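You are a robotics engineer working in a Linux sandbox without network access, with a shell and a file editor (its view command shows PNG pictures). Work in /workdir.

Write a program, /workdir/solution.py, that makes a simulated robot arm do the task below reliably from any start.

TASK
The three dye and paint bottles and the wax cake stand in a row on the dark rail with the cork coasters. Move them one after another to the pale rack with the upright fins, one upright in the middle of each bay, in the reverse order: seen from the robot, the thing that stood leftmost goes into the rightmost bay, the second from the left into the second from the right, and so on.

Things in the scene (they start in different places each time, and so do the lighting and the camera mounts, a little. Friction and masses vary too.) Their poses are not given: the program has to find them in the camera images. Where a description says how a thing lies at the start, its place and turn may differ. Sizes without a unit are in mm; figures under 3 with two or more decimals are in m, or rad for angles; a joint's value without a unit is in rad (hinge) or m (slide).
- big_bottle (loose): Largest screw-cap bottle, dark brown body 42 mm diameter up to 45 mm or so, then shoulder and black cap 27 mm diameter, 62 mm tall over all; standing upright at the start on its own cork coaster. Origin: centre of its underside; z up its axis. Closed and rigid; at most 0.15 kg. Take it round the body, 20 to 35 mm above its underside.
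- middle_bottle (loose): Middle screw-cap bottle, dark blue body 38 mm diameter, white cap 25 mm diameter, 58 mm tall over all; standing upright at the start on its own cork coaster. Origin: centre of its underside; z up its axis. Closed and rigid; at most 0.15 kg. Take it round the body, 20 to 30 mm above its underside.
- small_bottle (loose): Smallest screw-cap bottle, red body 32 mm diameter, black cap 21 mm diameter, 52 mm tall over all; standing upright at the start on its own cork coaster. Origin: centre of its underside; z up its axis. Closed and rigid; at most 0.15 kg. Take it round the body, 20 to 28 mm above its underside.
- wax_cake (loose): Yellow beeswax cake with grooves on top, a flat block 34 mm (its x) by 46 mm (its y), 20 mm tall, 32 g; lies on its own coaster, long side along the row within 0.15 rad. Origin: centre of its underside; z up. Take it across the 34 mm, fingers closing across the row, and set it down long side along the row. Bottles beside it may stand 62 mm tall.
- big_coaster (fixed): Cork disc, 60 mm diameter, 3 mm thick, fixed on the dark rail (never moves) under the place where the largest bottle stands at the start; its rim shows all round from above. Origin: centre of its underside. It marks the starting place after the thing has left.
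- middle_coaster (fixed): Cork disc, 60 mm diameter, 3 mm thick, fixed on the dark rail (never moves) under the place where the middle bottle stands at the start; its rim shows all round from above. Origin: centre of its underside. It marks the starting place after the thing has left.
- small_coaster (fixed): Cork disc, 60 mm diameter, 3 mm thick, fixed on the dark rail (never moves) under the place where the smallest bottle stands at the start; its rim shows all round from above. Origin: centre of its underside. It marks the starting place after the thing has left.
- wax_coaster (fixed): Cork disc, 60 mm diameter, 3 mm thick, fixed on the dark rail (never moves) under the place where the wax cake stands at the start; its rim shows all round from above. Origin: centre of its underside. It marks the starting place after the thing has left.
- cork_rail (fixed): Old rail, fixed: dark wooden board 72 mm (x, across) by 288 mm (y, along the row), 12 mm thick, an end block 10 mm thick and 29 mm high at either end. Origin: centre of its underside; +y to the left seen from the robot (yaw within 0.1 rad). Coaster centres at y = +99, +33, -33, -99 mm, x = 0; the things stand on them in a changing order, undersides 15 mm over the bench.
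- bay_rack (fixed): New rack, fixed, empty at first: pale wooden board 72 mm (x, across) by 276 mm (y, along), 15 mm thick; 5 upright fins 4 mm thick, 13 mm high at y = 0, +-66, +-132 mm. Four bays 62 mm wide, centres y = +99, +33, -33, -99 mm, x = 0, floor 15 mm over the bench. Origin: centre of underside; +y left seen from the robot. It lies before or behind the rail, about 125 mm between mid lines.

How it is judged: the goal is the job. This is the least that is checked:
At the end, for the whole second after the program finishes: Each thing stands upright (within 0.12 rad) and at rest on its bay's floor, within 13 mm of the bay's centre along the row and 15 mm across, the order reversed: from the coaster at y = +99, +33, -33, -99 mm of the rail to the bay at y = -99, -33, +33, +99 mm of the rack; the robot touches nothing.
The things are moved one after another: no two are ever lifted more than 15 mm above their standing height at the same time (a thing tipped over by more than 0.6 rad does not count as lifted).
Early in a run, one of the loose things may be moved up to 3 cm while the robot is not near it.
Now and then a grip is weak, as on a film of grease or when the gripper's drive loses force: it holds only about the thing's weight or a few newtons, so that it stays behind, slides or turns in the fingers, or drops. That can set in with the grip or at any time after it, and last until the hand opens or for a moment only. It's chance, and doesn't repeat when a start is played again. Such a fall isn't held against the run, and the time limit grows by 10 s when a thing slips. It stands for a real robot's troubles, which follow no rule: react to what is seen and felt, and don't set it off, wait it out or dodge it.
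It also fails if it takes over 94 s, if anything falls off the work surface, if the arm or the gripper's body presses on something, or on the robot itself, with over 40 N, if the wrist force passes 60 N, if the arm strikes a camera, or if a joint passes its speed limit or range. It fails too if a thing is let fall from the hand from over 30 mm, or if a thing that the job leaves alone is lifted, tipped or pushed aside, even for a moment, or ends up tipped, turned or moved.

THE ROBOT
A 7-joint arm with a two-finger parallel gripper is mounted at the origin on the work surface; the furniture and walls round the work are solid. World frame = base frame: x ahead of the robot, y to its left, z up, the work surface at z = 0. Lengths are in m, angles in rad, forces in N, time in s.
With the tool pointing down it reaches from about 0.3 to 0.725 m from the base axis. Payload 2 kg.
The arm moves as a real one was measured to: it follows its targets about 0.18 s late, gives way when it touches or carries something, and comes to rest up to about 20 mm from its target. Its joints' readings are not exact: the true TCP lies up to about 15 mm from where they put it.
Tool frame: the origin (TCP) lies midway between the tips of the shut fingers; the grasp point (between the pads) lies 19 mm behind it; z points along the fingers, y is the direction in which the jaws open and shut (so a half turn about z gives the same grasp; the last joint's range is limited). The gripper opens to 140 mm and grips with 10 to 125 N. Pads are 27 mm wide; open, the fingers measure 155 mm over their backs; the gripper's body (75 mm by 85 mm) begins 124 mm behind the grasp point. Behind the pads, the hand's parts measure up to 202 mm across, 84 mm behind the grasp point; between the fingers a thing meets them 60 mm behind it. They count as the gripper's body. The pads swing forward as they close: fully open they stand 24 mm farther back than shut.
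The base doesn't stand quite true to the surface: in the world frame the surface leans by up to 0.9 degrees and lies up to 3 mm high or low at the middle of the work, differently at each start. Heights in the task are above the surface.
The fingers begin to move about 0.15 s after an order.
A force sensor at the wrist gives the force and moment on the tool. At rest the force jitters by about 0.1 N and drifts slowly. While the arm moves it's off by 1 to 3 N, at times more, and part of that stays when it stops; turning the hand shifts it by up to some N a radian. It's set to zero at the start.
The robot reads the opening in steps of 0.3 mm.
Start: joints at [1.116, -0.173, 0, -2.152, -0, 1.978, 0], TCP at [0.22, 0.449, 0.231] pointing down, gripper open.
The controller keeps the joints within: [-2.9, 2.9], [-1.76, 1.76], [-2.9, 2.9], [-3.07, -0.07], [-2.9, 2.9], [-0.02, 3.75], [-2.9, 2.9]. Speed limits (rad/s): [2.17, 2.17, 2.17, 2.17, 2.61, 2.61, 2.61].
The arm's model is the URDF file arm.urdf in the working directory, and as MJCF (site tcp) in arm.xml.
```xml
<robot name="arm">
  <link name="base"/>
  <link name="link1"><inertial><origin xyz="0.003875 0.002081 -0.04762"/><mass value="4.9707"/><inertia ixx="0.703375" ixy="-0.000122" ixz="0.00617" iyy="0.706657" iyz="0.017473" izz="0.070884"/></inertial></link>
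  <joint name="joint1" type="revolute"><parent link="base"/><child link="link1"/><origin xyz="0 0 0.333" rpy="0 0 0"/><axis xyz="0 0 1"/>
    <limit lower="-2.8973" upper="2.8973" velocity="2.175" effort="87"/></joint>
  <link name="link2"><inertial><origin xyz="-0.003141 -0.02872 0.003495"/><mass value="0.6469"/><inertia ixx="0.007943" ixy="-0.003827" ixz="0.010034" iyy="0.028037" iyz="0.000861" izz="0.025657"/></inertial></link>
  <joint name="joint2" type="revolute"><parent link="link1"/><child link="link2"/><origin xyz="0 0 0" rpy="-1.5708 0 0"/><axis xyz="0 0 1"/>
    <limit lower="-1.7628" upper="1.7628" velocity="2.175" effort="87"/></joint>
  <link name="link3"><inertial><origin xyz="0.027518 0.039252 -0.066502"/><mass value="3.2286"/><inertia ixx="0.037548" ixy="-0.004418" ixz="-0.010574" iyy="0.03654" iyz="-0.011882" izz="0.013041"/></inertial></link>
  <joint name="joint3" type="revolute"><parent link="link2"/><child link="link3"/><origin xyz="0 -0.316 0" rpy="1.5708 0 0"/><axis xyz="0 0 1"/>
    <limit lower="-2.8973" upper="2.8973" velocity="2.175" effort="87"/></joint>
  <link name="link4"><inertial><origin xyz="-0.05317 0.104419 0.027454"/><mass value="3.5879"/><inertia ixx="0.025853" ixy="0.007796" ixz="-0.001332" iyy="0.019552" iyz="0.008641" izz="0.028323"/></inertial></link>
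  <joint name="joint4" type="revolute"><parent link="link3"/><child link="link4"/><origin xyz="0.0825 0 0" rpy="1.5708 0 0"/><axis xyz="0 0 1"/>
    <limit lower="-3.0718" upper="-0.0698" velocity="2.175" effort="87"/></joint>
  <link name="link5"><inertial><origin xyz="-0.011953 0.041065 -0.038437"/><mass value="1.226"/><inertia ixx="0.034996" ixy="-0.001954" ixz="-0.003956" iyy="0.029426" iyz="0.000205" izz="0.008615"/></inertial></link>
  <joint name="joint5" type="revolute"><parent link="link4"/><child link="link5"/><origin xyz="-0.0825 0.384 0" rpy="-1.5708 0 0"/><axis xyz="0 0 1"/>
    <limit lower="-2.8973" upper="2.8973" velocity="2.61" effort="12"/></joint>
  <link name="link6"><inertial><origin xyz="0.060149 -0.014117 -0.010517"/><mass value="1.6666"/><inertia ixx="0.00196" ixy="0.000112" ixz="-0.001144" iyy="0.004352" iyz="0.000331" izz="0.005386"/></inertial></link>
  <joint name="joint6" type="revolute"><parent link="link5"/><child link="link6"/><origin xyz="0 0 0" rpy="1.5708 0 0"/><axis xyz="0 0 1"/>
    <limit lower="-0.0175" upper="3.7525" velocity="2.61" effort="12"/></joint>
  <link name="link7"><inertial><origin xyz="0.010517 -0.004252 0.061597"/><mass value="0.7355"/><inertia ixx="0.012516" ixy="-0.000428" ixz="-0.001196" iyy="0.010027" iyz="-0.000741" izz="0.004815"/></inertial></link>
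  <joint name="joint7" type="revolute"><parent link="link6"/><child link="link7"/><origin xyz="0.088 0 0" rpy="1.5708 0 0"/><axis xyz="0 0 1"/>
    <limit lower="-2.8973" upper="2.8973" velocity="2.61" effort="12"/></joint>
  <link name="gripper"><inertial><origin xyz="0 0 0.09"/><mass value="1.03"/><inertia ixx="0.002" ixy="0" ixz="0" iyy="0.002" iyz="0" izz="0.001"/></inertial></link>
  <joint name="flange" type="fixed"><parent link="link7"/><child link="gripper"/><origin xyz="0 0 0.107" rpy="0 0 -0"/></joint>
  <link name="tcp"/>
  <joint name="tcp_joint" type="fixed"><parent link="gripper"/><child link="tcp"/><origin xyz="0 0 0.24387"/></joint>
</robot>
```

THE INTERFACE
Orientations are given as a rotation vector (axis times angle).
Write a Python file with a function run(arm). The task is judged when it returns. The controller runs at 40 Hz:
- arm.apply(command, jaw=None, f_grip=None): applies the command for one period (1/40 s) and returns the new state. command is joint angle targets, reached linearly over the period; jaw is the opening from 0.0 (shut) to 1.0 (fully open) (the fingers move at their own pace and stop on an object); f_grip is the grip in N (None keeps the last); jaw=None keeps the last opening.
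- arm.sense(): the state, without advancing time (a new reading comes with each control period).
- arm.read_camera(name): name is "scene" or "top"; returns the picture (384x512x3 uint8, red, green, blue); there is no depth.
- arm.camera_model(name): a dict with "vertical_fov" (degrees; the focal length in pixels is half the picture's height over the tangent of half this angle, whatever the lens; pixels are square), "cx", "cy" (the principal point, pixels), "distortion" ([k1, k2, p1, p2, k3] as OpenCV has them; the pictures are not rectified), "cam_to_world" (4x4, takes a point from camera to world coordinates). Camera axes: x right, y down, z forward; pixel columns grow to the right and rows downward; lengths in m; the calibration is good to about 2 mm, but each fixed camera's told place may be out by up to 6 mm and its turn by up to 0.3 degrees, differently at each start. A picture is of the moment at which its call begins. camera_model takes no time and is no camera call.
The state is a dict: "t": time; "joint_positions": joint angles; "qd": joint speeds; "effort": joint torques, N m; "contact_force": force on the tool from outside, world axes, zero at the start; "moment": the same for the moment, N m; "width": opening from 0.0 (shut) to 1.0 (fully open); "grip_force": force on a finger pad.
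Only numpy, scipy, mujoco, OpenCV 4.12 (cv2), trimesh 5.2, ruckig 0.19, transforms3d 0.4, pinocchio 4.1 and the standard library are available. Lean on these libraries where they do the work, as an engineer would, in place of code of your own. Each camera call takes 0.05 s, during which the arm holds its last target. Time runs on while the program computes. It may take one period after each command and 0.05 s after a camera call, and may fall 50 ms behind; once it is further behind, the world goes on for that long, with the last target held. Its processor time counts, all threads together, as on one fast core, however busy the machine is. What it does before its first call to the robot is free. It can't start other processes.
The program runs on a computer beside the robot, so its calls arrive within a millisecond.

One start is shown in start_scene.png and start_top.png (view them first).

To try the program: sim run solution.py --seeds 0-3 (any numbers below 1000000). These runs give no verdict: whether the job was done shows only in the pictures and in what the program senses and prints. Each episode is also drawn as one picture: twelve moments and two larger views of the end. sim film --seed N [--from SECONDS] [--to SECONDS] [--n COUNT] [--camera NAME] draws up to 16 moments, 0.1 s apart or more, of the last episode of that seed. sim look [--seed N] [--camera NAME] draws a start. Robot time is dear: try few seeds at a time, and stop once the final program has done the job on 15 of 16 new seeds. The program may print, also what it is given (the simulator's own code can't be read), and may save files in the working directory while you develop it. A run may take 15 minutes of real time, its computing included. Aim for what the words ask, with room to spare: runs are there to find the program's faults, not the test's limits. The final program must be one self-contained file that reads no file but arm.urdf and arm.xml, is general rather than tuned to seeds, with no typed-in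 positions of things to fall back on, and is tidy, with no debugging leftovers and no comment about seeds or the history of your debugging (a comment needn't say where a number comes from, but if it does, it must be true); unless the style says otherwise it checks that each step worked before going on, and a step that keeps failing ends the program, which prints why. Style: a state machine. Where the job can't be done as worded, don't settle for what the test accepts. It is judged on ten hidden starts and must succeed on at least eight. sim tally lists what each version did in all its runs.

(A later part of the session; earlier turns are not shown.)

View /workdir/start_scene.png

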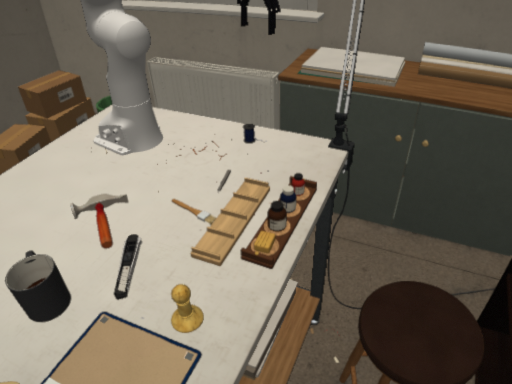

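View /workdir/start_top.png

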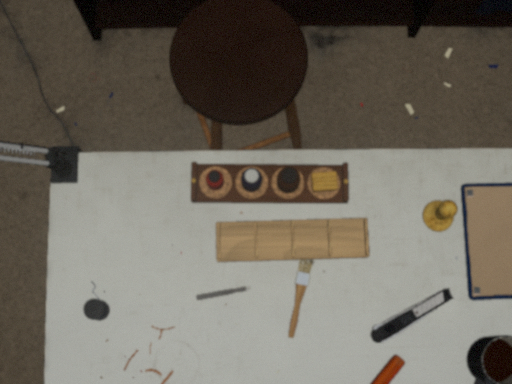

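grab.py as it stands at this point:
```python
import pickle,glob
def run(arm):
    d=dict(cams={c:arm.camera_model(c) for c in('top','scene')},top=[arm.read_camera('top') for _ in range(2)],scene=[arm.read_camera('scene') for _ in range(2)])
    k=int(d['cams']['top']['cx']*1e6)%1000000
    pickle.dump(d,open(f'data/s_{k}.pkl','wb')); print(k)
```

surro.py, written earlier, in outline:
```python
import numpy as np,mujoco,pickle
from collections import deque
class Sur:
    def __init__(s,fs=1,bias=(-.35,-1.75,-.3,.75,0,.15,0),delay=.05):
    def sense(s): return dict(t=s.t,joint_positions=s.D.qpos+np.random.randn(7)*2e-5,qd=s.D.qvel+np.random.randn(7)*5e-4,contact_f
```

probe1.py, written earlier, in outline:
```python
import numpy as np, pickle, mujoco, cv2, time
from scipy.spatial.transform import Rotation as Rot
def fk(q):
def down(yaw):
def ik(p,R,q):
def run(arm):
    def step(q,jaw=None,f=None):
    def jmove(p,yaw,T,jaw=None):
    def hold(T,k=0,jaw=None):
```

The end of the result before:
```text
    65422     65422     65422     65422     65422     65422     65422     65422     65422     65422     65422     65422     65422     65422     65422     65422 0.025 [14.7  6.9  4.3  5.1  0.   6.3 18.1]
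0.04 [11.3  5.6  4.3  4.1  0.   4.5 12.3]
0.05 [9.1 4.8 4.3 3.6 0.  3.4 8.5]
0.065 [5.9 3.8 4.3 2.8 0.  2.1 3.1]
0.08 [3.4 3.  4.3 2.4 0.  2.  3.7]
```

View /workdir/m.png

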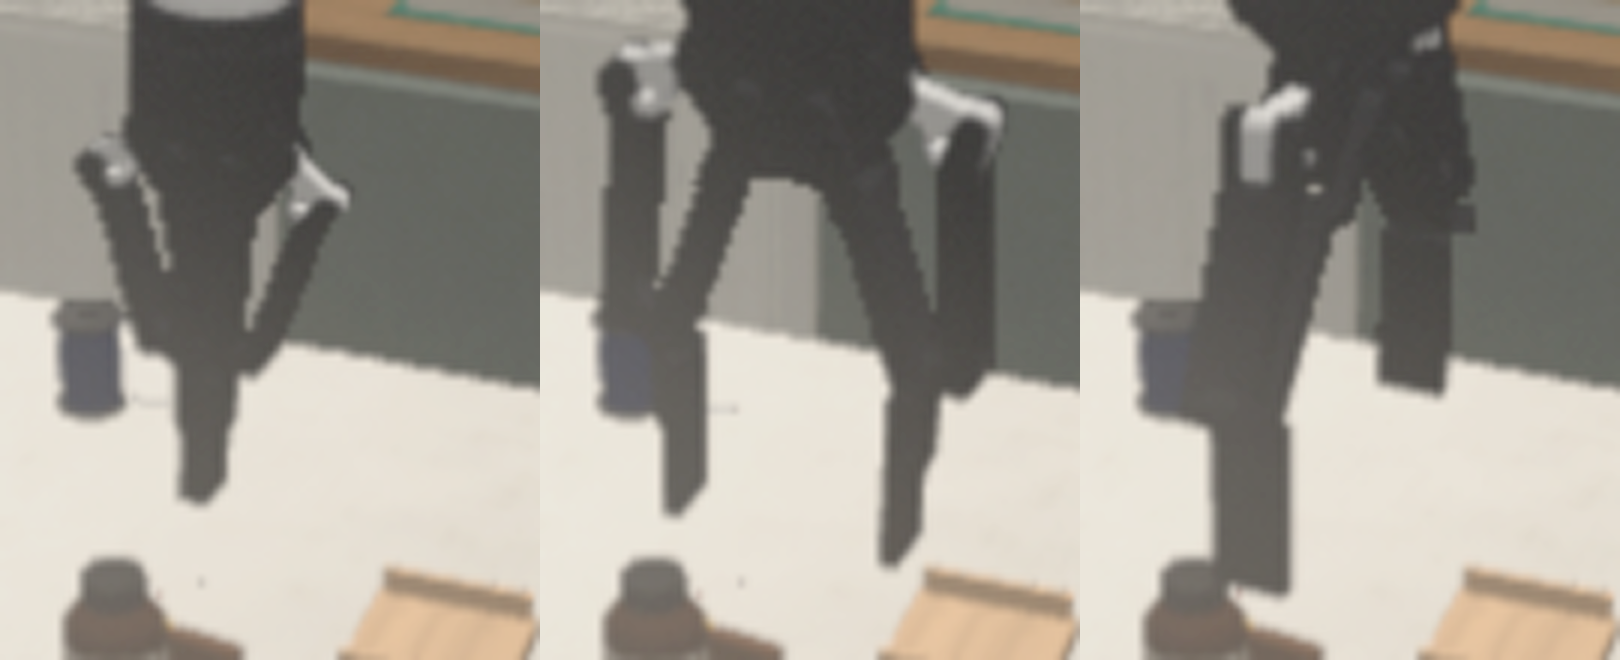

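```bash
cd /workdir; rm data/s_*; sed -i "s/k=int.*/k=int(d['cams']['top']['cam_to_world'][0,3]*1e8)%1000000/" grab.py; sim run grab.py --seeds 0-15 | grep -A1 printed | grep -v -e printed -e '--' | tr -d ' ' > data/keys; i=0; for k in $(cat data/keys); do mv data/s_$k.pkl data/s$i.pkl; i=$((i+1)); done; ls data
cat > servo_t.py <<'E'
import numpy as np,mujoco,itertools
from surro import Sur
from probe1 import fk,ik,down,M,D
from collections import deque
KQ=np.array([40,30,50,25,35,25,10.]);BQ=np.array([4,6,5,5,3,2,1.]);KX=np.array([400]*3+[15]*3);BX=np.array([37]*3+[2]*3)
FR=np.array([.7,1.0,.7,1.05,.7,.73,.45]);BI=np.array([-.35,-1.75,-.3,.75,0,.15,0])
def trial(kp,ki,fc,lam,v0,fs,delay,bs,verbose=False):
    S=Sur(fs=fs,delay=delay,bias=BI*bs);q=S.D.qpos.copy();hist=deque([q.copy()]*5,5);I=np.zeros(7);s=S.sense();out=[];tr=[]
    def step(qn):
        nonlocal s,I
        hist.append(qn.copy());v=(hist[-1]-hist[-2])*40;a=(hist[-1]-2*hist[-2]+hist[-3])*1600
        ref=(hist[0]+hist[1])/2;e=ref-s['joint_positions']
        fk(qn);mujoco.mj_comPos(M,D);mujoco.mj_makeM(M,D) if hasattr(mujoco,'mj_makeM') else mujoco.mj_crb(M,D);J=np.zeros((6,7));mujoco.mj_jac(M,D,J[:3],J[3:],D.xpos[-1],M.nbody-1)
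        K=np.diag(KQ)+J.T@(KX[:,None]*J);B=np.diag(BQ)+J.T@(BX[:,None]*J);ma=np.zeros(7);mujoco.mj_mulM(M,D,ma,a)
        I=np.clip(I+ki*e/40,-.03,.03)
        tau=B@v+ma+BI+fc*FR*np.clip((v+lam*e)/v0,-1,1)
        s=S.apply(qn+np.linalg.solve(K,tau)+kp*e+I)
        tr.append(np.linalg.norm(fk(s['joint_positions'])[0]-fk((hist[1]+hist[2])/2)[0]))
    p=fk(q)[0];yaw=1.116
    for tgt,y,T in [([.4,.2,.15],1.57,1.5),([.58,-.1,.12],1.57,1.4),([.58,-.1,.02],1.57,1.),([.58,-.1,.04],1.57,.5),([.45,-.25,.04],1.5,1.4),([.45,-.25,.02],1.5,.8),([.45,-.25,.12],1.5,.7),([.4,.2,.15],1.57,1.3),([.45,-.05,.12],1.57,1.2),([.455,-.053,.12],1.57,.4),([.455,-.053,.02],1.57,1.)]:
        n=int(T*40)
        for i in range(1,n+1):
            u=i/n;u=10*u**3-15*u**4+6*u**5;q=ik(p+(tgt-p)*u,down(yaw+(y-yaw)*u),q);step(q)
        p=np.array(tgt);yaw=y;r=[]
        for i in range(24):
            step(q);r.append(tr[-1])
        out.append((r[7],r[15],r[23]))
    out=np.array(out)*1e3
    return np.r_[out.mean(0),out.max(0),np.max(tr)*1e3]
np.set_printoptions(precision=1,suppress=True,linewidth=200)
for kp,ki,fc,lam,v0 in [(0,1,.9,3,.02),(.5,1,.9,3,.02),(1,1,.8,3,.02),(1,2,.8,3,.02),(.5,2,.8,5,.02),(1,1,.8,6,.02),(1.5,1,.7,3,.02),(.7,1,.7,10,.02),(1,0,.9,4,.02)]:
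    print((kp,ki,fc,lam,v0),*[trial(kp,ki,fc,lam,v0,*c) for c in[(1,.075,1),(1.4,.075,.3),(.7,.09,1.5)]])
E
python servo_t.py
```

```text
keys
p1.pkl
s0.pkl
s1.pkl
s10.pkl
s11.pkl
s12.pkl
s13.pkl
s14.pkl
s15.pkl
s2.pkl
s3.pkl
s4.pkl
s5.pkl
s6.pkl
s7.pkl
s8.pkl
s9.pkl
(0, 1, 0.9, 3, 0.02) [1.6 1.6 1.6 3.2 3.2 3.1 7.5] [ 2.8  2.5  2.4  5.7  5.5  5.2 12.3] [ 2.8  1.8  1.7  5.2  4.   3.8 13.3]
(0.5, 1, 0.9, 3, 0.02) [1.2 1.2 1.1 3.  2.9 2.2 7.1] [ 1.5  1.5  1.4  2.6  2.6  2.5 10.1] [ 1.3  1.6  1.2  2.1  4.   2.9 11. ]
(1, 1, 0.8, 3, 0.02) [1.2 0.7 0.9 5.9 1.9 2.9 7.1] [1.6 1.3 1.2 4.4 2.7 2.6 9.7] [ 1.8  1.7  1.9  5.7  3.8  7.9 11. ]
(1, 2, 0.8, 3, 0.02) [1.5 0.9 1.2 6.4 1.7 3.9 7.4] [1.5 1.2 1.1 4.9 2.3 2.4 8.7] [ 2.1  2.   2.3  6.2  5.4 10.3 11.9]
(0.5, 2, 0.8, 5, 0.02) [1.3 1.2 0.9 2.4 2.4 1.8 6.4] [1.3 1.3 1.1 3.1 2.8 2.7 9.8] [ 1.2  1.8  1.1  1.8  5.2  2.2 12.3]
(1, 1, 0.8, 6, 0.02) [1.2 0.8 1.  6.1 1.7 3.2 7. ] [1.4 1.1 1.  4.9 2.  2.  9.4] [ 2.   1.8  2.6  6.3  4.4  8.6 11.5]
(1.5, 1, 0.7, 3, 0.02) [ 2.2  1.6  1.4  8.8  6.9  2.9 10.3] [ 3.2  2.2  1.5 10.3  6.4  2.8 10.3] [ 571.1  371.8  501.4 1263.4 1355.8 1197.4 1429.9]
(0.7, 1, 0.7, 10, 0.02) [1.  0.7 0.7 4.2 1.2 1.6 7.2] [ 1.7  1.5  1.4  2.6  2.6  2.5 11. ] [ 1.2  1.3  1.4  2.7  3.9  4.  12.1]
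(1, 0, 0.9, 4, 0.02) [1.2 0.7 0.9 5.6 1.9 2.1 6.3] [2.8 2.4 2.5 3.5 3.3 3.3 8.3] [ 1.9  1.6  2.3  7.2  4.8  6.2 10.7]
```

```bash
cd /workdir; cat > v4.py <<'E'
import pickle,cv2,numpy as np
np.set_printoptions(precision=2,suppress=True,linewidth=200)
ims=[];ims2=[]
for i in range(16):
    d=pickle.load(open(f'data/s{i}.pkl','rb'))
    im=np.mean(d['top'],0); w=np.median(im[200:340,100:400].reshape(-1,3),0)
    print(i,w,np.std(d['top'][0][200:340,100:400].astype(float)-d['top'][1][200:340,100:400])/1.41,d['cams']['top']['cam_to_world'][:3,3],d['cams']['scene']['cam_to_world'][:3,3])
    ims.append(np.clip(im/w*220,0,255)[110:310,80:420])
cv2.imwrite('m.png',np.vstack([np.hstack(ims[i:i+4]) for i in range(0,16,4)])[...,::-1].astype('uint8'))
E
python v4.py
```

View /workdir/m.png

```text
0 [172.5 167.  153. ] 1.7199117677637505 [ 0.27 -0.15  1.34] [ 0.79 -0.82  0.58]
1 [153.5 155.  134. ] 1.6223102121625887 [ 0.29 -0.15  1.33] [ 0.81 -0.79  0.58]
2 [161.5 162.  153. ] 1.7515054935896008 [ 0.25 -0.18  1.36] [ 0.78 -0.82  0.58]
3 [163.5 157.5 147.5] 1.5791979723982545 [ 0.25 -0.17  1.35] [ 0.78 -0.8   0.59]
4 [153.5 156.  154. ] 1.7606349721783017 [ 0.28 -0.15  1.33] [ 0.8  -0.79  0.6 ]
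5 [147.  151.5 152.5] 1.615252520109555 [ 0.25 -0.17  1.36] [ 0.79 -0.79  0.57]
6 [140. 142. 140.] 1.6911324670130137 [ 0.27 -0.18  1.36] [ 0.81 -0.79  0.6 ]
7 [146.  146.5 143.5] 1.6297028177945203 [ 0.26 -0.16  1.33] [ 0.77 -0.81  0.57]
8 [155.  159.5 148.5] 1.7640022822476678 [ 0.25 -0.15  1.35] [ 0.78 -0.8   0.6 ]
9 [148.5 150.5 150. ] 1.627854262103484 [ 0.26 -0.15  1.36] [ 0.79 -0.78  0.58]
10 [175. 167. 150.] 1.6138536326064714 [ 0.27 -0.17  1.36] [ 0.78 -0.8   0.57]
11 [162.5 162.  155. ] 1.7678863477293076 [ 0.24 -0.15  1.32] [ 0.77 -0.79  0.6 ]
12 [149.  149.5 145.5] 1.6343897855099092 [ 0.24 -0.15  1.36] [ 0.8  -0.79  0.6 ]
13 [148.  150.  147.5] 1.5958402412905333 [ 0.28 -0.18  1.34] [ 0.8  -0.8   0.57]
14 [181.5 173.5 157. ] 1.5686471806308928 [ 0.24 -0.15  1.33] [ 0.79 -0.79  0.58]
15 [153. 155. 154.] 1.6411841513875638 [ 0.25 -0.19  1.32] [ 0.77 -0.81  0.57]
```

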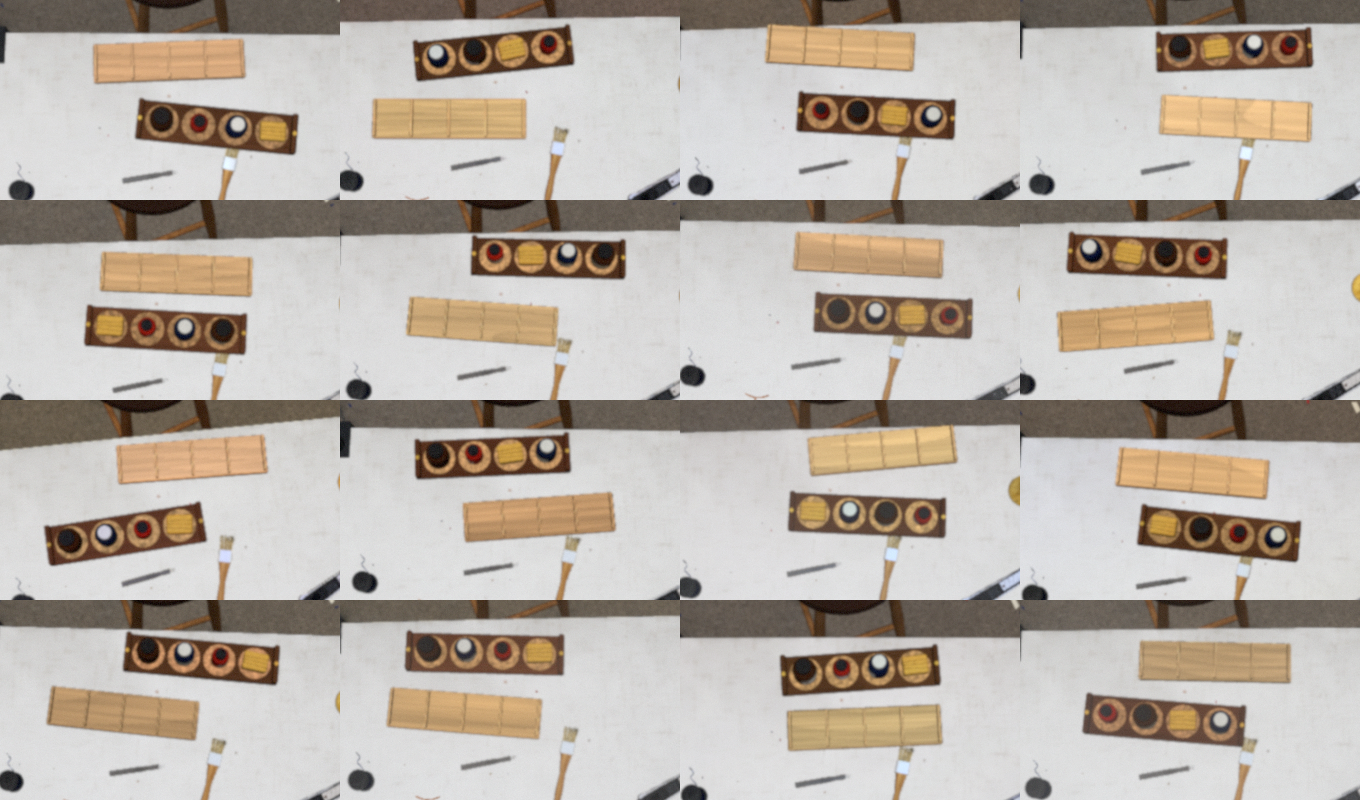

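```bash
cd /workdir; mkdir -p src; cat > src/a_head.py <<'E'
"""Moves three bottles and a wax cake from the cork rail to the bay rack, in reverse order.

All places are in the bench frame: x and y as the top camera sees them, z above the bench.
The arm's readings are tied to that frame by touching the rack's floor with the shut fingers
and finding their tips in the scene camera.  The job itself is the state machine in Job.
"""
import itertools
from collections import deque
from dataclasses import dataclass, field

import cv2
import mujoco
import numpy as np
from scipy.optimize import least_squares, linear_sum_assignment
from scipy.spatial.transform import Rotation, Slerp
from scipy.special import expit

cv2.setNumThreads(1)

PERIOD = 1 / 40
UP = np.array([0.0, 0.0, 1.0])

BOARD_WIDTH = 0.072
RAIL_LENGTH, RACK_LENGTH = 0.288, 0.276
SLOTS = np.array([0.099, 0.033, -0.033, -0.099])    # coasters and bays, along their board
FINS = (-0.132, -0.066, 0.0, 0.066, 0.132)
FLOOR = 0.015                                       # top of the coasters and floor of the bays
FIN_TOP = 0.028

JAW_RANGE = 0.140
FINGER_WIDTH = 0.027
GRIP_FORCE = 40.0


class Failure(Exception):
    """A step that can't be done; it ends the job."""


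E
cat > src/b_vision.py <<'E'
# ---------------------------------------------------------------- shapes

def turn(yaw):
    return Rotation.from_rotvec(yaw * UP).as_matrix()


def box(size_x, size_y, bottom, top, y=0.0):
    return np.array(list(itertools.product(
        (-size_x / 2, size_x / 2), (y - size_y / 2, y + size_y / 2), (bottom, top))))


def rings(*levels, y=0.0):
    """Corners of a round convex solid given as (radius, height) pairs."""
    angle = np.linspace(0, 2 * np.pi, 20, endpoint=False)
    return np.vstack([np.c_[r * np.cos(angle), y + r * np.sin(angle), np.full(20, z)]
                      for r, z in levels])


@dataclass
class Pose:
    position: np.ndarray
    rotation: np.ndarray

    @classmethod
    def flat(cls, x, y, yaw, z=0.0):
        return cls(np.array([x, y, z]), turn(yaw))

    @property
    def yaw(self):
        return np.arctan2(self.rotation[1, 0], self.rotation[0, 0])

    def world(self, points):
        return np.asarray(points) @ self.rotation.T + self.position

    def local(self, points):
        return (np.asarray(points) - self.position) @ self.rotation

    def place(self, layers):
        return [[self.world(solid) for solid in layer] for layer in layers]


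# A model is a list of layers, back to front; a layer is a list of convex solids of one colour.
RAIL_MODEL = [[box(BOARD_WIDTH, RAIL_LENGTH, 0, 0.012)]
              + [box(BOARD_WIDTH, 0.010, 0, 0.029, y) for y in (-0.139, 0.139)]]
COASTER_MODEL = [[rings((0.030, FLOOR), y=y) for y in SLOTS]]
RACK_MODEL = [[box(BOARD_WIDTH, RACK_LENGTH, 0, FLOOR)],
              [box(BOARD_WIDTH, RACK_LENGTH, FLOOR, FLOOR)],
              [box(BOARD_WIDTH, 0.004, FLOOR, FIN_TOP, y) for y in FINS]]
# The last 40 mm of the shut fingers, in the tool frame.
TIPS_MODEL = [[np.vstack([box(FINGER_WIDTH, 0.013, 0, 0), box(FINGER_WIDTH, 0.019, -0.040, -0.040)])]]


@dataclass(eq=False)
class Thing:
    name: str
    width: float            # between the fingers
    length: float           # along the row
    height: float
    tip_height: float       # of the finger tips above its underside when it is gripped
    model: list
    colours: np.ndarray     # of the model's layers from above; the bench is (1, 1, 1)
    round: bool = True
    pose: Pose = None
    bay: int = None
    tries: int = 0


def bottle(name, diameter, cap_diameter, height, tip_height, colours):
    r, cap = diameter / 2, cap_diameter / 2
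    body = rings((r, 0), (r, 0.70 * height), (cap, 0.82 * height))
    return Thing(name, diameter, diameter, height, tip_height,
                 [[body], [rings((cap, 0.82 * height), (cap, height))]], np.array(colours))


def make_things():
    """The things, the most distinctly coloured first."""
    black = (0.10, 0.10, 0.10)
    return [
        Thing("wax cake", 0.034, 0.046, 0.020, 0.005, [[box(0.034, 0.046, 0, 0.020)]],
              np.array([(0.85, 0.62, 0.17)]), round=False),
        bottle("small bottle", 0.032, 0.021, 0.052, 0.006, [(0.45, 0.04, 0.04), black]),
        bottle("middle bottle", 0.038, 0.025, 0.058, 0.007, [(0.02, 0.04, 0.14), (0.95, 0.95, 0.95)]),
        bottle("big bottle", 0.042, 0.027, 0.062, 0.009, [(0.12, 0.05, 0.02), black]),
    ]


# ---------------------------------------------------------------- pictures

class Camera:
    """A fixed camera; its pictures come undistorted and scaled from black (0) to bench white (1)."""

    def __init__(self, arm, name):
        self.arm, self.name = arm, name
        model = arm.camera_model(name)
        focal = 192 / np.tan(np.radians(model["vertical_fov"]) / 2)
        self.matrix = np.array([[focal, 0, model["cx"]], [0, focal, model["cy"]], [0, 0, 1]])
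        self.maps = cv2.initUndistortRectifyMap(self.matrix, np.asarray(model["distortion"], float),
                                                None, self.matrix, (512, 384), cv2.CV_32FC1)
        to_world = np.array(model["cam_to_world"], float)
        self.pose = Pose(to_world[:3, 3], to_world[:3, :3])
        self.black = self.white = None

    def picture(self, frames=1):
        raw = sum(self.arm.read_camera(self.name).astype(np.float32) for _ in range(frames)) / frames
        if self.white is None:
            pixels = cv2.blur(raw, (3, 3))[::4, ::4].reshape(-1, 3)
            darkest = pixels.min(axis=1)
            self.black = np.percentile(pixels, 0.5, axis=0).astype(np.float32)
            self.white = np.median(pixels[darkest > np.percentile(darkest, 70)], axis=0)
        flat = cv2.remap(raw, *self.maps, cv2.INTER_LINEAR, borderMode=cv2.BORDER_REPLICATE)
        return (flat - self.black) / (self.white - self.black)

    def project(self, points):
        rays = self.pose.local(points) @ self.matrix.T
        return rays[..., :2] / rays[..., 2:]

    def on_plane(self, pixel, z):
        ray = self.pose.rotation @ np.linalg.solve(self.matrix, [*pixel, 1.0])
        return self.pose.position + ray * (z - self.pose.position[2]) / ray[2]

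    def sample(self, picture, points):
        """Colours at a two-dimensional array of points in space."""
        return cv2.remap(picture, self.project(points).astype(np.float32), None, cv2.INTER_LINEAR)

    def distance(self, solids, pixels):
        """Distance of the pixels from the solids' outline; negative inside."""
        nearest = np.full(len(pixels), np.inf)
        for solid in solids:
            corners = self.project(solid)
            hull = corners[cv2.convexHull(corners.astype(np.float32), returnPoints=False)[:, 0]]
            edges = np.roll(hull, -1, axis=0) - hull
            normals = edges[:, ::-1] * (1, -1) / np.linalg.norm(edges, axis=1, keepdims=True)
            nearest = np.minimum(nearest, (normals @ pixels.T - (normals * hull).sum(1)[:, None]).max(0))
        return nearest

    def pixels_near(self, layers, margin, depth=np.inf):
        """Pixels from `depth` inside the model's outline to `margin` outside it."""
        solids = [solid for layer in layers for solid in layer]
        corners = self.project(np.vstack(solids))
        low = np.clip(corners.min(0) - margin, 0, (511, 383)).astype(int)
        high = np.clip(corners.max(0) + margin + 1, 0, (511, 383)).astype(int)
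        pixels = np.mgrid[low[0]:high[0] + 1, low[1]:high[1] + 1].reshape(2, -1).T
        distance = self.distance(solids, pixels)
        return pixels[(distance < margin) & (distance > -depth)]

    def shares(self, layers, pixels):
        """The share of each layer in each pixel; the last column is the background's."""
        shares = np.empty((len(pixels), len(layers) + 1))
        rest = np.ones(len(pixels))
        for i in reversed(range(len(layers))):
            shares[:, i] = rest * expit(-2.0 * self.distance(layers[i], pixels))
            rest = rest - shares[:, i]
        shares[:, -1] = rest
        return shares

    def paint(self, picture, layers, colours):
        pixels = self.pixels_near(layers, 2)
        shares = self.shares(layers, pixels)
        picture[pixels[:, 1], pixels[:, 0]] = (shares[:, :-1] @ colours
                                               + shares[:, -1:] * at(picture, pixels))


def at(picture, pixels):
    return picture[pixels[:, 1], pixels[:, 0]]


class Match:
    """Compares a model with some pixels of a picture.  The layers' colours are fitted, and so is
    the background's unless a picture of it is given."""

    def __init__(self, camera, picture, pixels, background=None):
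        self.camera, self.pixels, self.seen = camera, pixels, at(picture, pixels)
        self.behind = None if background is None else at(background, pixels)
        self.colours = None

    def residual(self, layers):
        shares, target = self.camera.shares(layers, self.pixels), self.seen
        if self.behind is not None:
            shares, target = shares[:, :-1], target - shares[:, -1:] * self.behind
        self.colours = np.linalg.solve(shares.T @ shares + 1e-3 * np.eye(shares.shape[1]),
                                       shares.T @ target)
        return (shares @ self.colours - target).ravel()


def refine(model, pose_of, start, units, matches):
    """The parameters near `start` at which the model, posed by `pose_of`, fits the pictures best,
    and the mean colour error left.  One of each parameter's `units` moves it about a millimetre."""
    def residual(x):
        layers = pose_of(start + (x - 100) * units).place(model)
        return np.concatenate([match.residual(layers) for match in matches])

    start, units = np.array(start, float), np.array(units)
    fit = least_squares(residual, np.full(len(start), 100.0), loss="soft_l1", f_scale=0.05,
                        diff_step=1e-3, xtol=5e-4, max_nfev=15)
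    return start + (fit.x - 100) * units, np.abs(fit.fun).mean()


def colour_distance(picture, colour):
    difference = picture - np.float32(colour)
    return np.sqrt(np.einsum("ijk,ijk->ij", difference, difference))


class Vision:
    """Finds the rail, the rack, the things and the finger tips."""

    def __init__(self, arm):
        self.top, self.scene = Camera(arm, "top"), Camera(arm, "scene")
        self.rail = self.rack = None
        self.empty = None           # the top picture without the things
        self.first_scene = None

    def survey(self):
        picture, self.first_scene = self.top.picture(2), self.scene.picture(2)
        red, blue = picture[..., 0], picture[..., 2]
        bench = picture.min(axis=2) > 0.7
        pale_wood = (red > 0.6) & (red - blue > 0.2)
        dark_wood = (red < 0.6) & (red - blue > 0.07)
        self.rack = self.find_board(picture, "rack", RACK_MODEL[:1], RACK_LENGTH, pale_wood, bench)
        self.rail = self.find_board(picture, "rail", RAIL_MODEL, RAIL_LENGTH, dark_wood, bench)
        self.align_scene_camera()
        self.empty = self.without_things(picture)
        return picture

    def find_board(self, picture, name, model, length, wood, bench):
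        """Looks for a rim of the board's wood with bare bench round it, then fits its outline."""
        cell = 0.003
        x, y = np.mgrid[0.25:0.80:cell, -0.55:0.25:cell]
        ground = np.dstack([x, y, np.full_like(x, FLOOR)])
        wood, bench = (self.top.sample(mask.astype(np.float32), ground) for mask in (wood, bench))
        offsets = np.dstack([*np.mgrid[-24:25, -56:57] * cell, np.zeros((49, 113))])
        best = (-np.inf,)
        for yaw in np.arange(-0.2, 0.21, 0.04):
            outside = (np.abs(offsets @ turn(yaw))[..., :2] - (BOARD_WIDTH / 2, length / 2)).max(axis=2)
            rim, around = (outside > -0.008) & (outside < -0.002), (outside > 0.003) & (outside < 0.010)
            score = (cv2.filter2D(wood, -1, np.float32(rim / rim.sum()))
                     * cv2.filter2D(bench, -1, np.float32(around / around.sum())))
            i = np.unravel_index(score.argmax(), score.shape)
            best = max(best, (score[i], x[i], y[i], yaw))
        if best[0] < 0.3:
            raise Failure(f"the {name} is not in the top picture")
        place = best[1:]
        for band in (4, 2.5):
            pixels = self.top.pixels_near(Pose.flat(*place).place(model), band, band)
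            place, _ = refine(model, lambda p: Pose.flat(*p), place, (1e-3, 1e-3, 0.01),
                              [Match(self.top, picture, pixels)])
        return Pose.flat(*place)

    def align_scene_camera(self):
        """Shifts the scene camera's place so that it sees the rack where the top camera does."""
        def shifted(shift):
            return Pose(self.rack.position + (*shift, 0), self.rack.rotation)

        match = Match(self.scene, self.first_scene, self.scene.pixels_near(self.rack.place(RACK_MODEL), 5))
        start = min(([0, y] for y in np.arange(-0.02, 0.021, 0.005)),
                    key=lambda shift: np.abs(match.residual(shifted(shift).place(RACK_MODEL))).mean())
        shift, _ = refine(RACK_MODEL, shifted, start, (1e-3, 1e-3), [match])
        if np.linalg.norm(shift) > 0.035:
            raise Failure("the two cameras disagree about the rack's place")
        self.scene.pose.position -= (*shift, 0)

    def without_things(self, picture):
        coasters = self.rail.place(COASTER_MODEL)
        board = self.rail.place([[box(BOARD_WIDTH - 0.004, 0.264, 0.012, 0.012)]])
        pixels = self.top.pixels_near(board, -1)
        rim = self.top.distance(coasters[0], pixels)
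        wood = np.median(at(picture, pixels[rim > 1.5]), axis=0)
        cork = np.median(at(picture, pixels[(rim < -1.5) & (rim > -3.5)]), axis=0)
        empty = picture.copy()
        self.top.paint(empty, board + coasters, np.array([wood, cork]))
        return empty

    def support(self, point):
        """Height of what a thing at this place would stand on."""
        for board, length in ((self.rail, RAIL_LENGTH), (self.rack, RACK_LENGTH)):
            if np.all(np.abs(board.local([point[0], point[1], 0])[:2]) < (BOARD_WIDTH / 2, length / 2)):
                return FLOOR
        return 0.0

    def locate(self, things, picture):
        """Sets the pose of each thing from a top picture."""
        background = self.empty.copy()
        for thing in things:
            thing.pose = self.find_thing(thing, picture, background)

    def find_thing(self, thing, picture, background):
        middle = (self.rail.position + self.rack.position) / 2
        corners = self.top.project(middle + box(0.40, 0.56, 0, 0))
        (u0, v0), (u1, v1) = (np.clip(c, 0, (511, 383)).astype(int) for c in (corners.min(0), corners.max(0)))
        window = np.s_[v0:v1, u0:u1]
        changed = np.minimum(colour_distance(picture[window], background[window]), 0.4)
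        gains = [changed - np.minimum(colour_distance(picture[window], c), 0.4) for c in thing.colours]
        origin = self.top.project(middle + FLOOR * UP)
        patch = np.mgrid[-22:23, -22:23][::-1].reshape(2, -1).T + origin
        best = (-np.inf,)
        for yaw in [0.0] if thing.round else self.rail.yaw + np.arange(-3, 3) * np.pi / 6:
            shares = self.top.shares(Pose.flat(*middle[:2], yaw, FLOOR).place(thing.model), patch)
            score = sum(cv2.filter2D(gain, -1, np.float32(share.reshape(45, 45)), borderType=cv2.BORDER_CONSTANT)
                        for gain, share in zip(gains, shares.T)) / shares[:, :-1].sum()
            v, u = np.unravel_index(score.argmax(), score.shape)
            best = max(best, (score[v, u], u + u0, v + v0, yaw))
        score, u, v, yaw = best
        x, y, _ = self.top.on_plane((u, v), FLOOR)
        z = self.support((x, y))
        pose_of = (lambda p: Pose.flat(*p, 0.0, z)) if thing.round else (lambda p: Pose.flat(*p, z))
        place, units = ([x, y], [1e-3] * 2) if thing.round else ([x, y, yaw], [1e-3, 1e-3, 0.04])
        for margin in (4, 2):
            match = Match(self.top, picture, self.top.pixels_near(pose_of(place).place(thing.model), margin), background)
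            place, error = refine(thing.model, pose_of, place, units, [match])
        thing.debug = (score, error, match.colours)
        self.top.paint(background, pose_of(place).place(thing.model), match.colours)
        return pose_of(place)

    def find_tips(self, expected, picture):
        """How far, level with the bench, the shut finger tips are from their expected pose."""
        def shifted(shift):
            return Pose(expected.position + (*shift, 0), expected.rotation)

        def match_at(shift, margin):
            pixels = self.scene.pixels_near(shifted(shift).place(TIPS_MODEL), margin)
            upper_end = self.scene.project(shifted(shift).position + 0.028 * UP)[1]
            return Match(self.scene, picture, pixels[pixels[:, 1] > upper_end], self.first_scene)

        def mismatch(shift):
            match = match_at(shift, 4)
            shares = self.scene.shares(shifted(shift).place(TIPS_MODEL), match.pixels)
            return np.abs(shares[:, :1] * 0.1 + shares[:, 1:] * match.behind - match.seen).mean()

        shift = min(itertools.product(np.arange(-0.028, 0.03, 0.004), np.arange(-0.03, 0.031, 0.006)), key=mismatch)
        for _ in range(2):
            match = match_at(shift, 4)
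            shift, error = refine(TIPS_MODEL, shifted, shift, (1e-3, 1e-3), [match])
        self.debug = (error, match.colours)
        return np.array([*shift, 0.0]) if error < 0.08 and match.colours.max() < 0.4 else None


E
cat src/a_head.py src/b_vision.py > vis.py
cat > t_vis.py <<'E'
import pickle,time,sys,numpy as np,cv2
from vis import *
np.set_printoptions(precision=2,suppress=True,linewidth=220)
class A:
    def __init__(s,d):s.d=d;s.i=0
    def camera_model(s,n):return s.d['cams'][n]
    def read_camera(s,n):s.i+=1;return s.d[n][s.i%2]
def draw(cam,pic,layers,c,w,h,k=4):
    u,v=cam.project(c).astype(int);u-=w//2;v-=h//2
    im=cv2.resize(np.clip(pic[v:v+h,u:u+w]*210+10,0,255).astype('uint8'),None,fx=k,fy=k,interpolation=cv2.INTER_CUBIC)
    for l in layers:
        for so in l:
            p=(cam.project(so)-(u,v)+.5)*k-.5
            cv2.polylines(im,[cv2.convexHull(np.round(p).astype('int32'))],True,(0,255,0),1)
    return im[...,::-1]
if __name__=='__main__':
  o=[];o2=[]
  for i in range(16):
    V=Vision(A(pickle.load(open(f'data/s{i}.pkl','rb'))));p0=V.scene.pose.position.copy();t=time.process_time();pic=V.survey();t1=time.process_time();T=make_things();V.locate(T,pic);t2=time.process_time()
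    print(i,V.rail.position[:2]*1e3,round(V.rail.yaw,3),V.rack.position[:2]*1e3,round(V.rack.yaw,3),(V.scene.pose.position-p0)*1e3,round(t1-t,2),round(t2-t1,2))
    for th in T: print('    ',th.name,V.rail.local(th.pose.position)*1e3,np.round([th.pose.yaw-V.rail.yaw,*th.debug[:2]],3),th.debug[2].ravel())
    L=V.rail.place(RAIL_MODEL+COASTER_MODEL)+V.rack.place(RACK_MODEL)+sum([th.pose.place(th.model) for th in T],[]);c=(V.rail.position+V.rack.position)/2
    o.append(draw(V.top,pic,L,c,220,140));o2.append(draw(V.scene,V.first_scene,L,c,176,140,5))
  cv2.imwrite('m.png',np.vstack([np.hstack([o[i],o2[i][70:630]]) for i in (0,6,10)]))
E
OMP_NUM_THREADS=1 python t_vis.py
```

View /workdir/m.png

```text
0 [ 447.52 -223.45] -0.102 [ 568.81 -137.42] 0.042 [  8.6  -10.37   0.  ] 0.22 0.11
     wax cake [  0.68 -98.83  15.  ] [-0.02  0.04  0.04] [0.85 0.65 0.29]
     small bottle [ -2.54 100.5   15.  ] [0.1  0.19 0.1 ] [ 0.03  0.   -0.    0.13  0.14  0.15]
     middle bottle [  0.78 -33.6   15.  ] [0.1  0.13 0.05] [0.13 0.14 0.18 0.93 0.93 0.9 ]
     big bottle [ 0.08 98.99 15.  ] [0.1  0.05 0.04] [0.21 0.13 0.07 0.11 0.12 0.13]
1 [ 548.2 -127.4] 0.09 [430.36 -46.3 ] -0.02 [-7.45 10.34  0.  ] 0.19 0.1
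     wax cake [ -0.7  -32.95  15.  ] [ 0.11 -0.02  0.05] [0.84 0.64 0.28]
     small bottle [ -0.44 -98.58  15.  ] [-0.09  0.18  0.06] [0.45 0.15 0.09 0.14 0.09 0.11]
     middle bottle [ 1.81 98.75 15.  ] [-0.09  0.16  0.06] [0.09 0.1  0.14 0.88 0.89 0.88]
     big bottle [ 1.87 32.45 15.  ] [-0.09  0.27  0.05] [0.18 0.11 0.07 0.07 0.09 0.11]
2 [ 448.98 -197.01] -0.086 [ 580.78 -135.06] -0.113 [7.96 0.14 0.  ] 0.21 0.12
     wax cake [  0.53 -32.31  15.  ] [-0.06  0.01  0.04] [0.85 0.65 0.28]
     small bottle [ 1.52 32.52 15.  ] [0.09 0.19 0.13] [-0.01 -0.03 -0.02  0.11  0.13  0.14]
     middle bottle [  0.52 -99.83  15.  ] [0.09 0.11 0.05] [0.13 0.13 0.16 0.88 0.88 0.85]
     big bottle [ 0.54 32.77 15.  ] [0.09 0.05 0.05] [0.22 0.15 0.09 0.09 0.1  0.11]
3 [ 568.71 -233.32] 0.018 [ 441.35 -234.09] -0.067 [-3.48  3.79  0.  ] 0.2 0.09
     wax cake [ 0.1 33.2 15. ] [0.01 0.02 0.05] [0.85 0.65 0.29]
     small bottle [ -1.01 -98.55  15.  ] [-0.02  0.2   0.05] [0.43 0.13 0.09 0.18 0.13 0.14]
     middle bottle [  0.63 -33.72  15.  ] [-0.02  0.13  0.06] [0.13 0.14 0.19 0.96 0.94 0.91]
     big bottle [ 0.75 98.94 15.  ] [-0.02  0.23  0.05] [0.21 0.15 0.11 0.11 0.12 0.13]
4 [ 446.87 -148.86] -0.09 [ 548.69 -170.87] -0.068 [1.14 1.07 0.  ] 0.22 0.11
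     wax cake [ 1.58 98.51 15.  ] [0.03 0.05 0.04] [0.86 0.66 0.29]
     small bottle [   0.23 -101.29   15.  ] [0.09 0.21 0.1 ] [0.06 0.01 0.   0.12 0.13 0.14]
     middle bottle [  1.06 -32.99  15.  ] [0.09 0.12 0.05] [0.13 0.13 0.17 0.89 0.89 0.86]
     big bottle [  0.76 -99.11  15.  ] [0.09 0.03 0.04] [0.25 0.16 0.1  0.11 0.11 0.11]
5 [ 565.63 -226.66] -0.05 [ 448.67 -102.65] -0.098 [1.22 2.92 0.  ] 0.2 0.12
     wax cake [-1.55 32.87 15.  ] [ 0.1  -0.02  0.04] [0.86 0.65 0.29]
     small bottle [   2.01 -100.16   15.  ] [0.05 0.21 0.12] [ 0.06  0.   -0.01  0.1   0.12  0.13]
     middle bottle [  1.64 -33.85  15.  ] [0.05 0.12 0.06] [0.17 0.16 0.18 0.87 0.86 0.83]
     big bottle [  1.76 -99.65  15.  ] [0.05 0.03 0.05] [0.24 0.16 0.1  0.11 0.11 0.11]
6 [ 443.91 -239.69] -0.022 [ 556.66 -192.72] -0.029 [ 0.36 -5.85  0.  ] 0.27 0.14
     wax cake [  1.68 -33.03  15.  ] [-0.   -0.02  0.03] [0.85 0.66 0.34]
     small bottle [-0.76 99.72 15.  ] [0.02 0.11 0.09] [0.17 0.16 0.17 0.25 0.26 0.25]
     middle bottle [ 1.01 32.82 15.  ] [0.02 0.04 0.04] [0.24 0.23 0.25 0.88 0.87 0.84]
     big bottle [259.89 138.57   0.  ] [ 0.02 -0.03  0.01] [0.15 0.1  0.07 0.14 0.09 0.06]
7 [552.08 -99.76] -0.052 [424.98 -77.52] 0.066 [ 0.26 -4.79  0.  ] 0.26 0.17
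     wax cake [ 1.55 32.24 15.  ] [-0.04  0.02  0.04] [0.85 0.65 0.29]
     small bottle [  0.36 -33.7   15.  ] [0.05 0.19 0.13] [ 0.02 -0.02 -0.03  0.08  0.11  0.12]
     middle bottle [ 0.56 99.07 15.  ] [0.05 0.15 0.05] [0.07 0.08 0.14 0.87 0.87 0.84]
     big bottle [  0.53 -33.49  15.  ] [0.05 0.08 0.04] [0.2  0.11 0.06 0.08 0.09 0.1 ]
8 [435.65 -74.57] 0.057 [ 562.28 -208.79] -0.024 [-5.26  1.77  0.  ] 0.28 0.18
     wax cake [  0.51 -98.42  15.  ] [-0.09 -0.01  0.04] [0.87 0.66 0.3 ]
     small bottle [ -2.34 100.21  15.  ] [-0.06  0.2   0.13] [ 0.04 -0.02 -0.02  0.12  0.13  0.15]
     middle bottle [ 0.96 33.37 15.  ] [-0.06  0.12  0.06] [0.15 0.14 0.17 0.88 0.88 0.94]
     big bottle [ 0.24 99.43 15.  ] [-0.06  0.07  0.04] [0.21 0.12 0.06 0.11 0.11 0.13]
9 [ 568.91 -102.9 ] 0.056 [ 455.62 -189.58] 0.081 [10.49 -0.76  0.  ] 0.28 0.16
     wax cake [ -0.77 -32.78  15.  ] [ 0.1  -0.02  0.04] [0.85 0.65 0.29]
     small bottle [ -1.56 100.97  15.  ] [-0.06  0.2   0.13] [ 0.02 -0.03 -0.03  0.1   0.11  0.12]
     middle bottle [  1.97 -99.26  15.  ] [-0.06  0.13  0.06] [0.14 0.15 0.18 0.88 0.87 0.84]
     big bottle [ 1.34 99.6  15.  ] [-0.06  0.07  0.04] [0.19 0.11 0.06 0.1  0.11 0.11]
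10 [ 451.47 -202.12] -0.074 [ 573.19 -234.63] 0.079 [-1.17 -3.92  0.  ] 0.26 0.18
     wax cake [  4.85 -34.96  15.  ] [ 1.02 -0.04  0.08] [0.29 0.26 0.22]
     small bottle [  0.52 -99.32  15.  ] [0.07 0.07 0.04] [0.52 0.28 0.23 0.24 0.21 0.21]
     middle bottle [ 1.11 32.2  15.  ] [0.07 0.07 0.05] [0.26 0.26 0.26 0.88 0.94 0.92]
     big bottle [267.45 123.35   0.  ] [ 0.07 -0.03  0.01] [0.13 0.09 0.07 0.12 0.08 0.06]
11 [ 434.82 -202.55] -0.094 [ 544.65 -153.87] -0.07 [-6.26  6.27  0.  ] 0.27 0.15
     wax cake [ 1.36 99.41 15.  ] [0.02 0.03 0.05] [0.84 0.64 0.28]
     small bottle [-0.45 34.61 15.  ] [0.09 0.19 0.11] [ 0.03 -0.01 -0.    0.13  0.14  0.14]
     middle bottle [  1.02 -98.84  15.  ] [0.09 0.1  0.06] [0.15 0.14 0.16 0.88 0.88 0.82]
     big bottle [ 0.18 33.04 15.  ] [0.09 0.04 0.04] [0.23 0.15 0.09 0.11 0.11 0.12]
12 [ 563.66 -214.48] -0.067 [457.42 -72.31] -0.08 [-2.63 11.43  0.  ] 0.27 0.16
     wax cake [ -1.7  -98.05  15.  ] [-0.07 -0.01  0.05] [0.84 0.64 0.29]
     small bottle [ -2.46 100.41  15.  ] [0.07 0.2  0.14] [ 0.02 -0.02 -0.03  0.1   0.11  0.12]
     middle bottle [ 1.17 33.11 15.  ] [0.07 0.12 0.07] [0.18 0.16 0.19 0.87 0.86 0.83]
     big bottle [ 0.63 99.93 15.  ] [0.07 0.07 0.05] [0.21 0.11 0.06 0.11 0.11 0.11]
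13 [562.02 -97.53] -0.047 [453.14 -58.87] -0.101 [10.29  2.37  0.  ] 0.27 0.18
     wax cake [  3.81 101.6   15.  ] [-1.02 -0.03  0.06] [0.17 0.15 0.15]
     small bottle [ -0.3  -33.58  15.  ] [0.05 0.15 0.04] [0.48 0.2  0.16 0.19 0.15 0.16]
     middle bottle [ 1.84 33.68 15.  ] [0.05 0.09 0.05] [0.19 0.19 0.22 0.85 0.84 0.81]
     big bottle [158.37 -56.27   0.  ] [ 0.05 -0.02  0.01] [0.08 0.05 0.04 0.08 0.04 0.04]
14 [ 551.88 -163.55] 0.079 [ 447.53 -171.82] 0.046 [1.51 4.53 0.  ] 0.26 0.15
     wax cake [  5.29 100.98  15.  ] [-1.47 -0.03  0.09] [0.2  0.16 0.13]
     small bottle [-0.34 32.95 15.  ] [-0.08  0.14  0.06] [0.54 0.25 0.19 0.19 0.13 0.13]
     middle bottle [  0.87 -33.39  15.  ] [-0.08  0.14  0.06] [0.15 0.15 0.19 0.9  0.91 0.88]
     big bottle [ 1.67 99.49 15.  ] [-0.08 -0.01  0.08] [0.28 0.2  0.14 0.12 0.12 0.12]
15 [447.94 -99.48] -0.092 [ 554.53 -189.13] -0.032 [-2.24 12.03  0.  ] 0.31 0.16
     wax cake [ 2.63 36.41 15.  ] [ 0.59 -0.04  0.07] [0.32 0.27 0.24]
     small bottle [ 0.   98.98 15.  ] [0.09 0.01 0.03] [0.56 0.29 0.25 0.3  0.26 0.26]
     middle bottle [  1.06 -98.97  15.  ] [0.09 0.03 0.04] [0.28 0.27 0.28 0.88 0.87 0.85]
     big bottle [256.36  22.56   0.  ] [ 0.09 -0.04  0.01] [0.15 0.1  0.08 0.14 0.09 0.07]
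```

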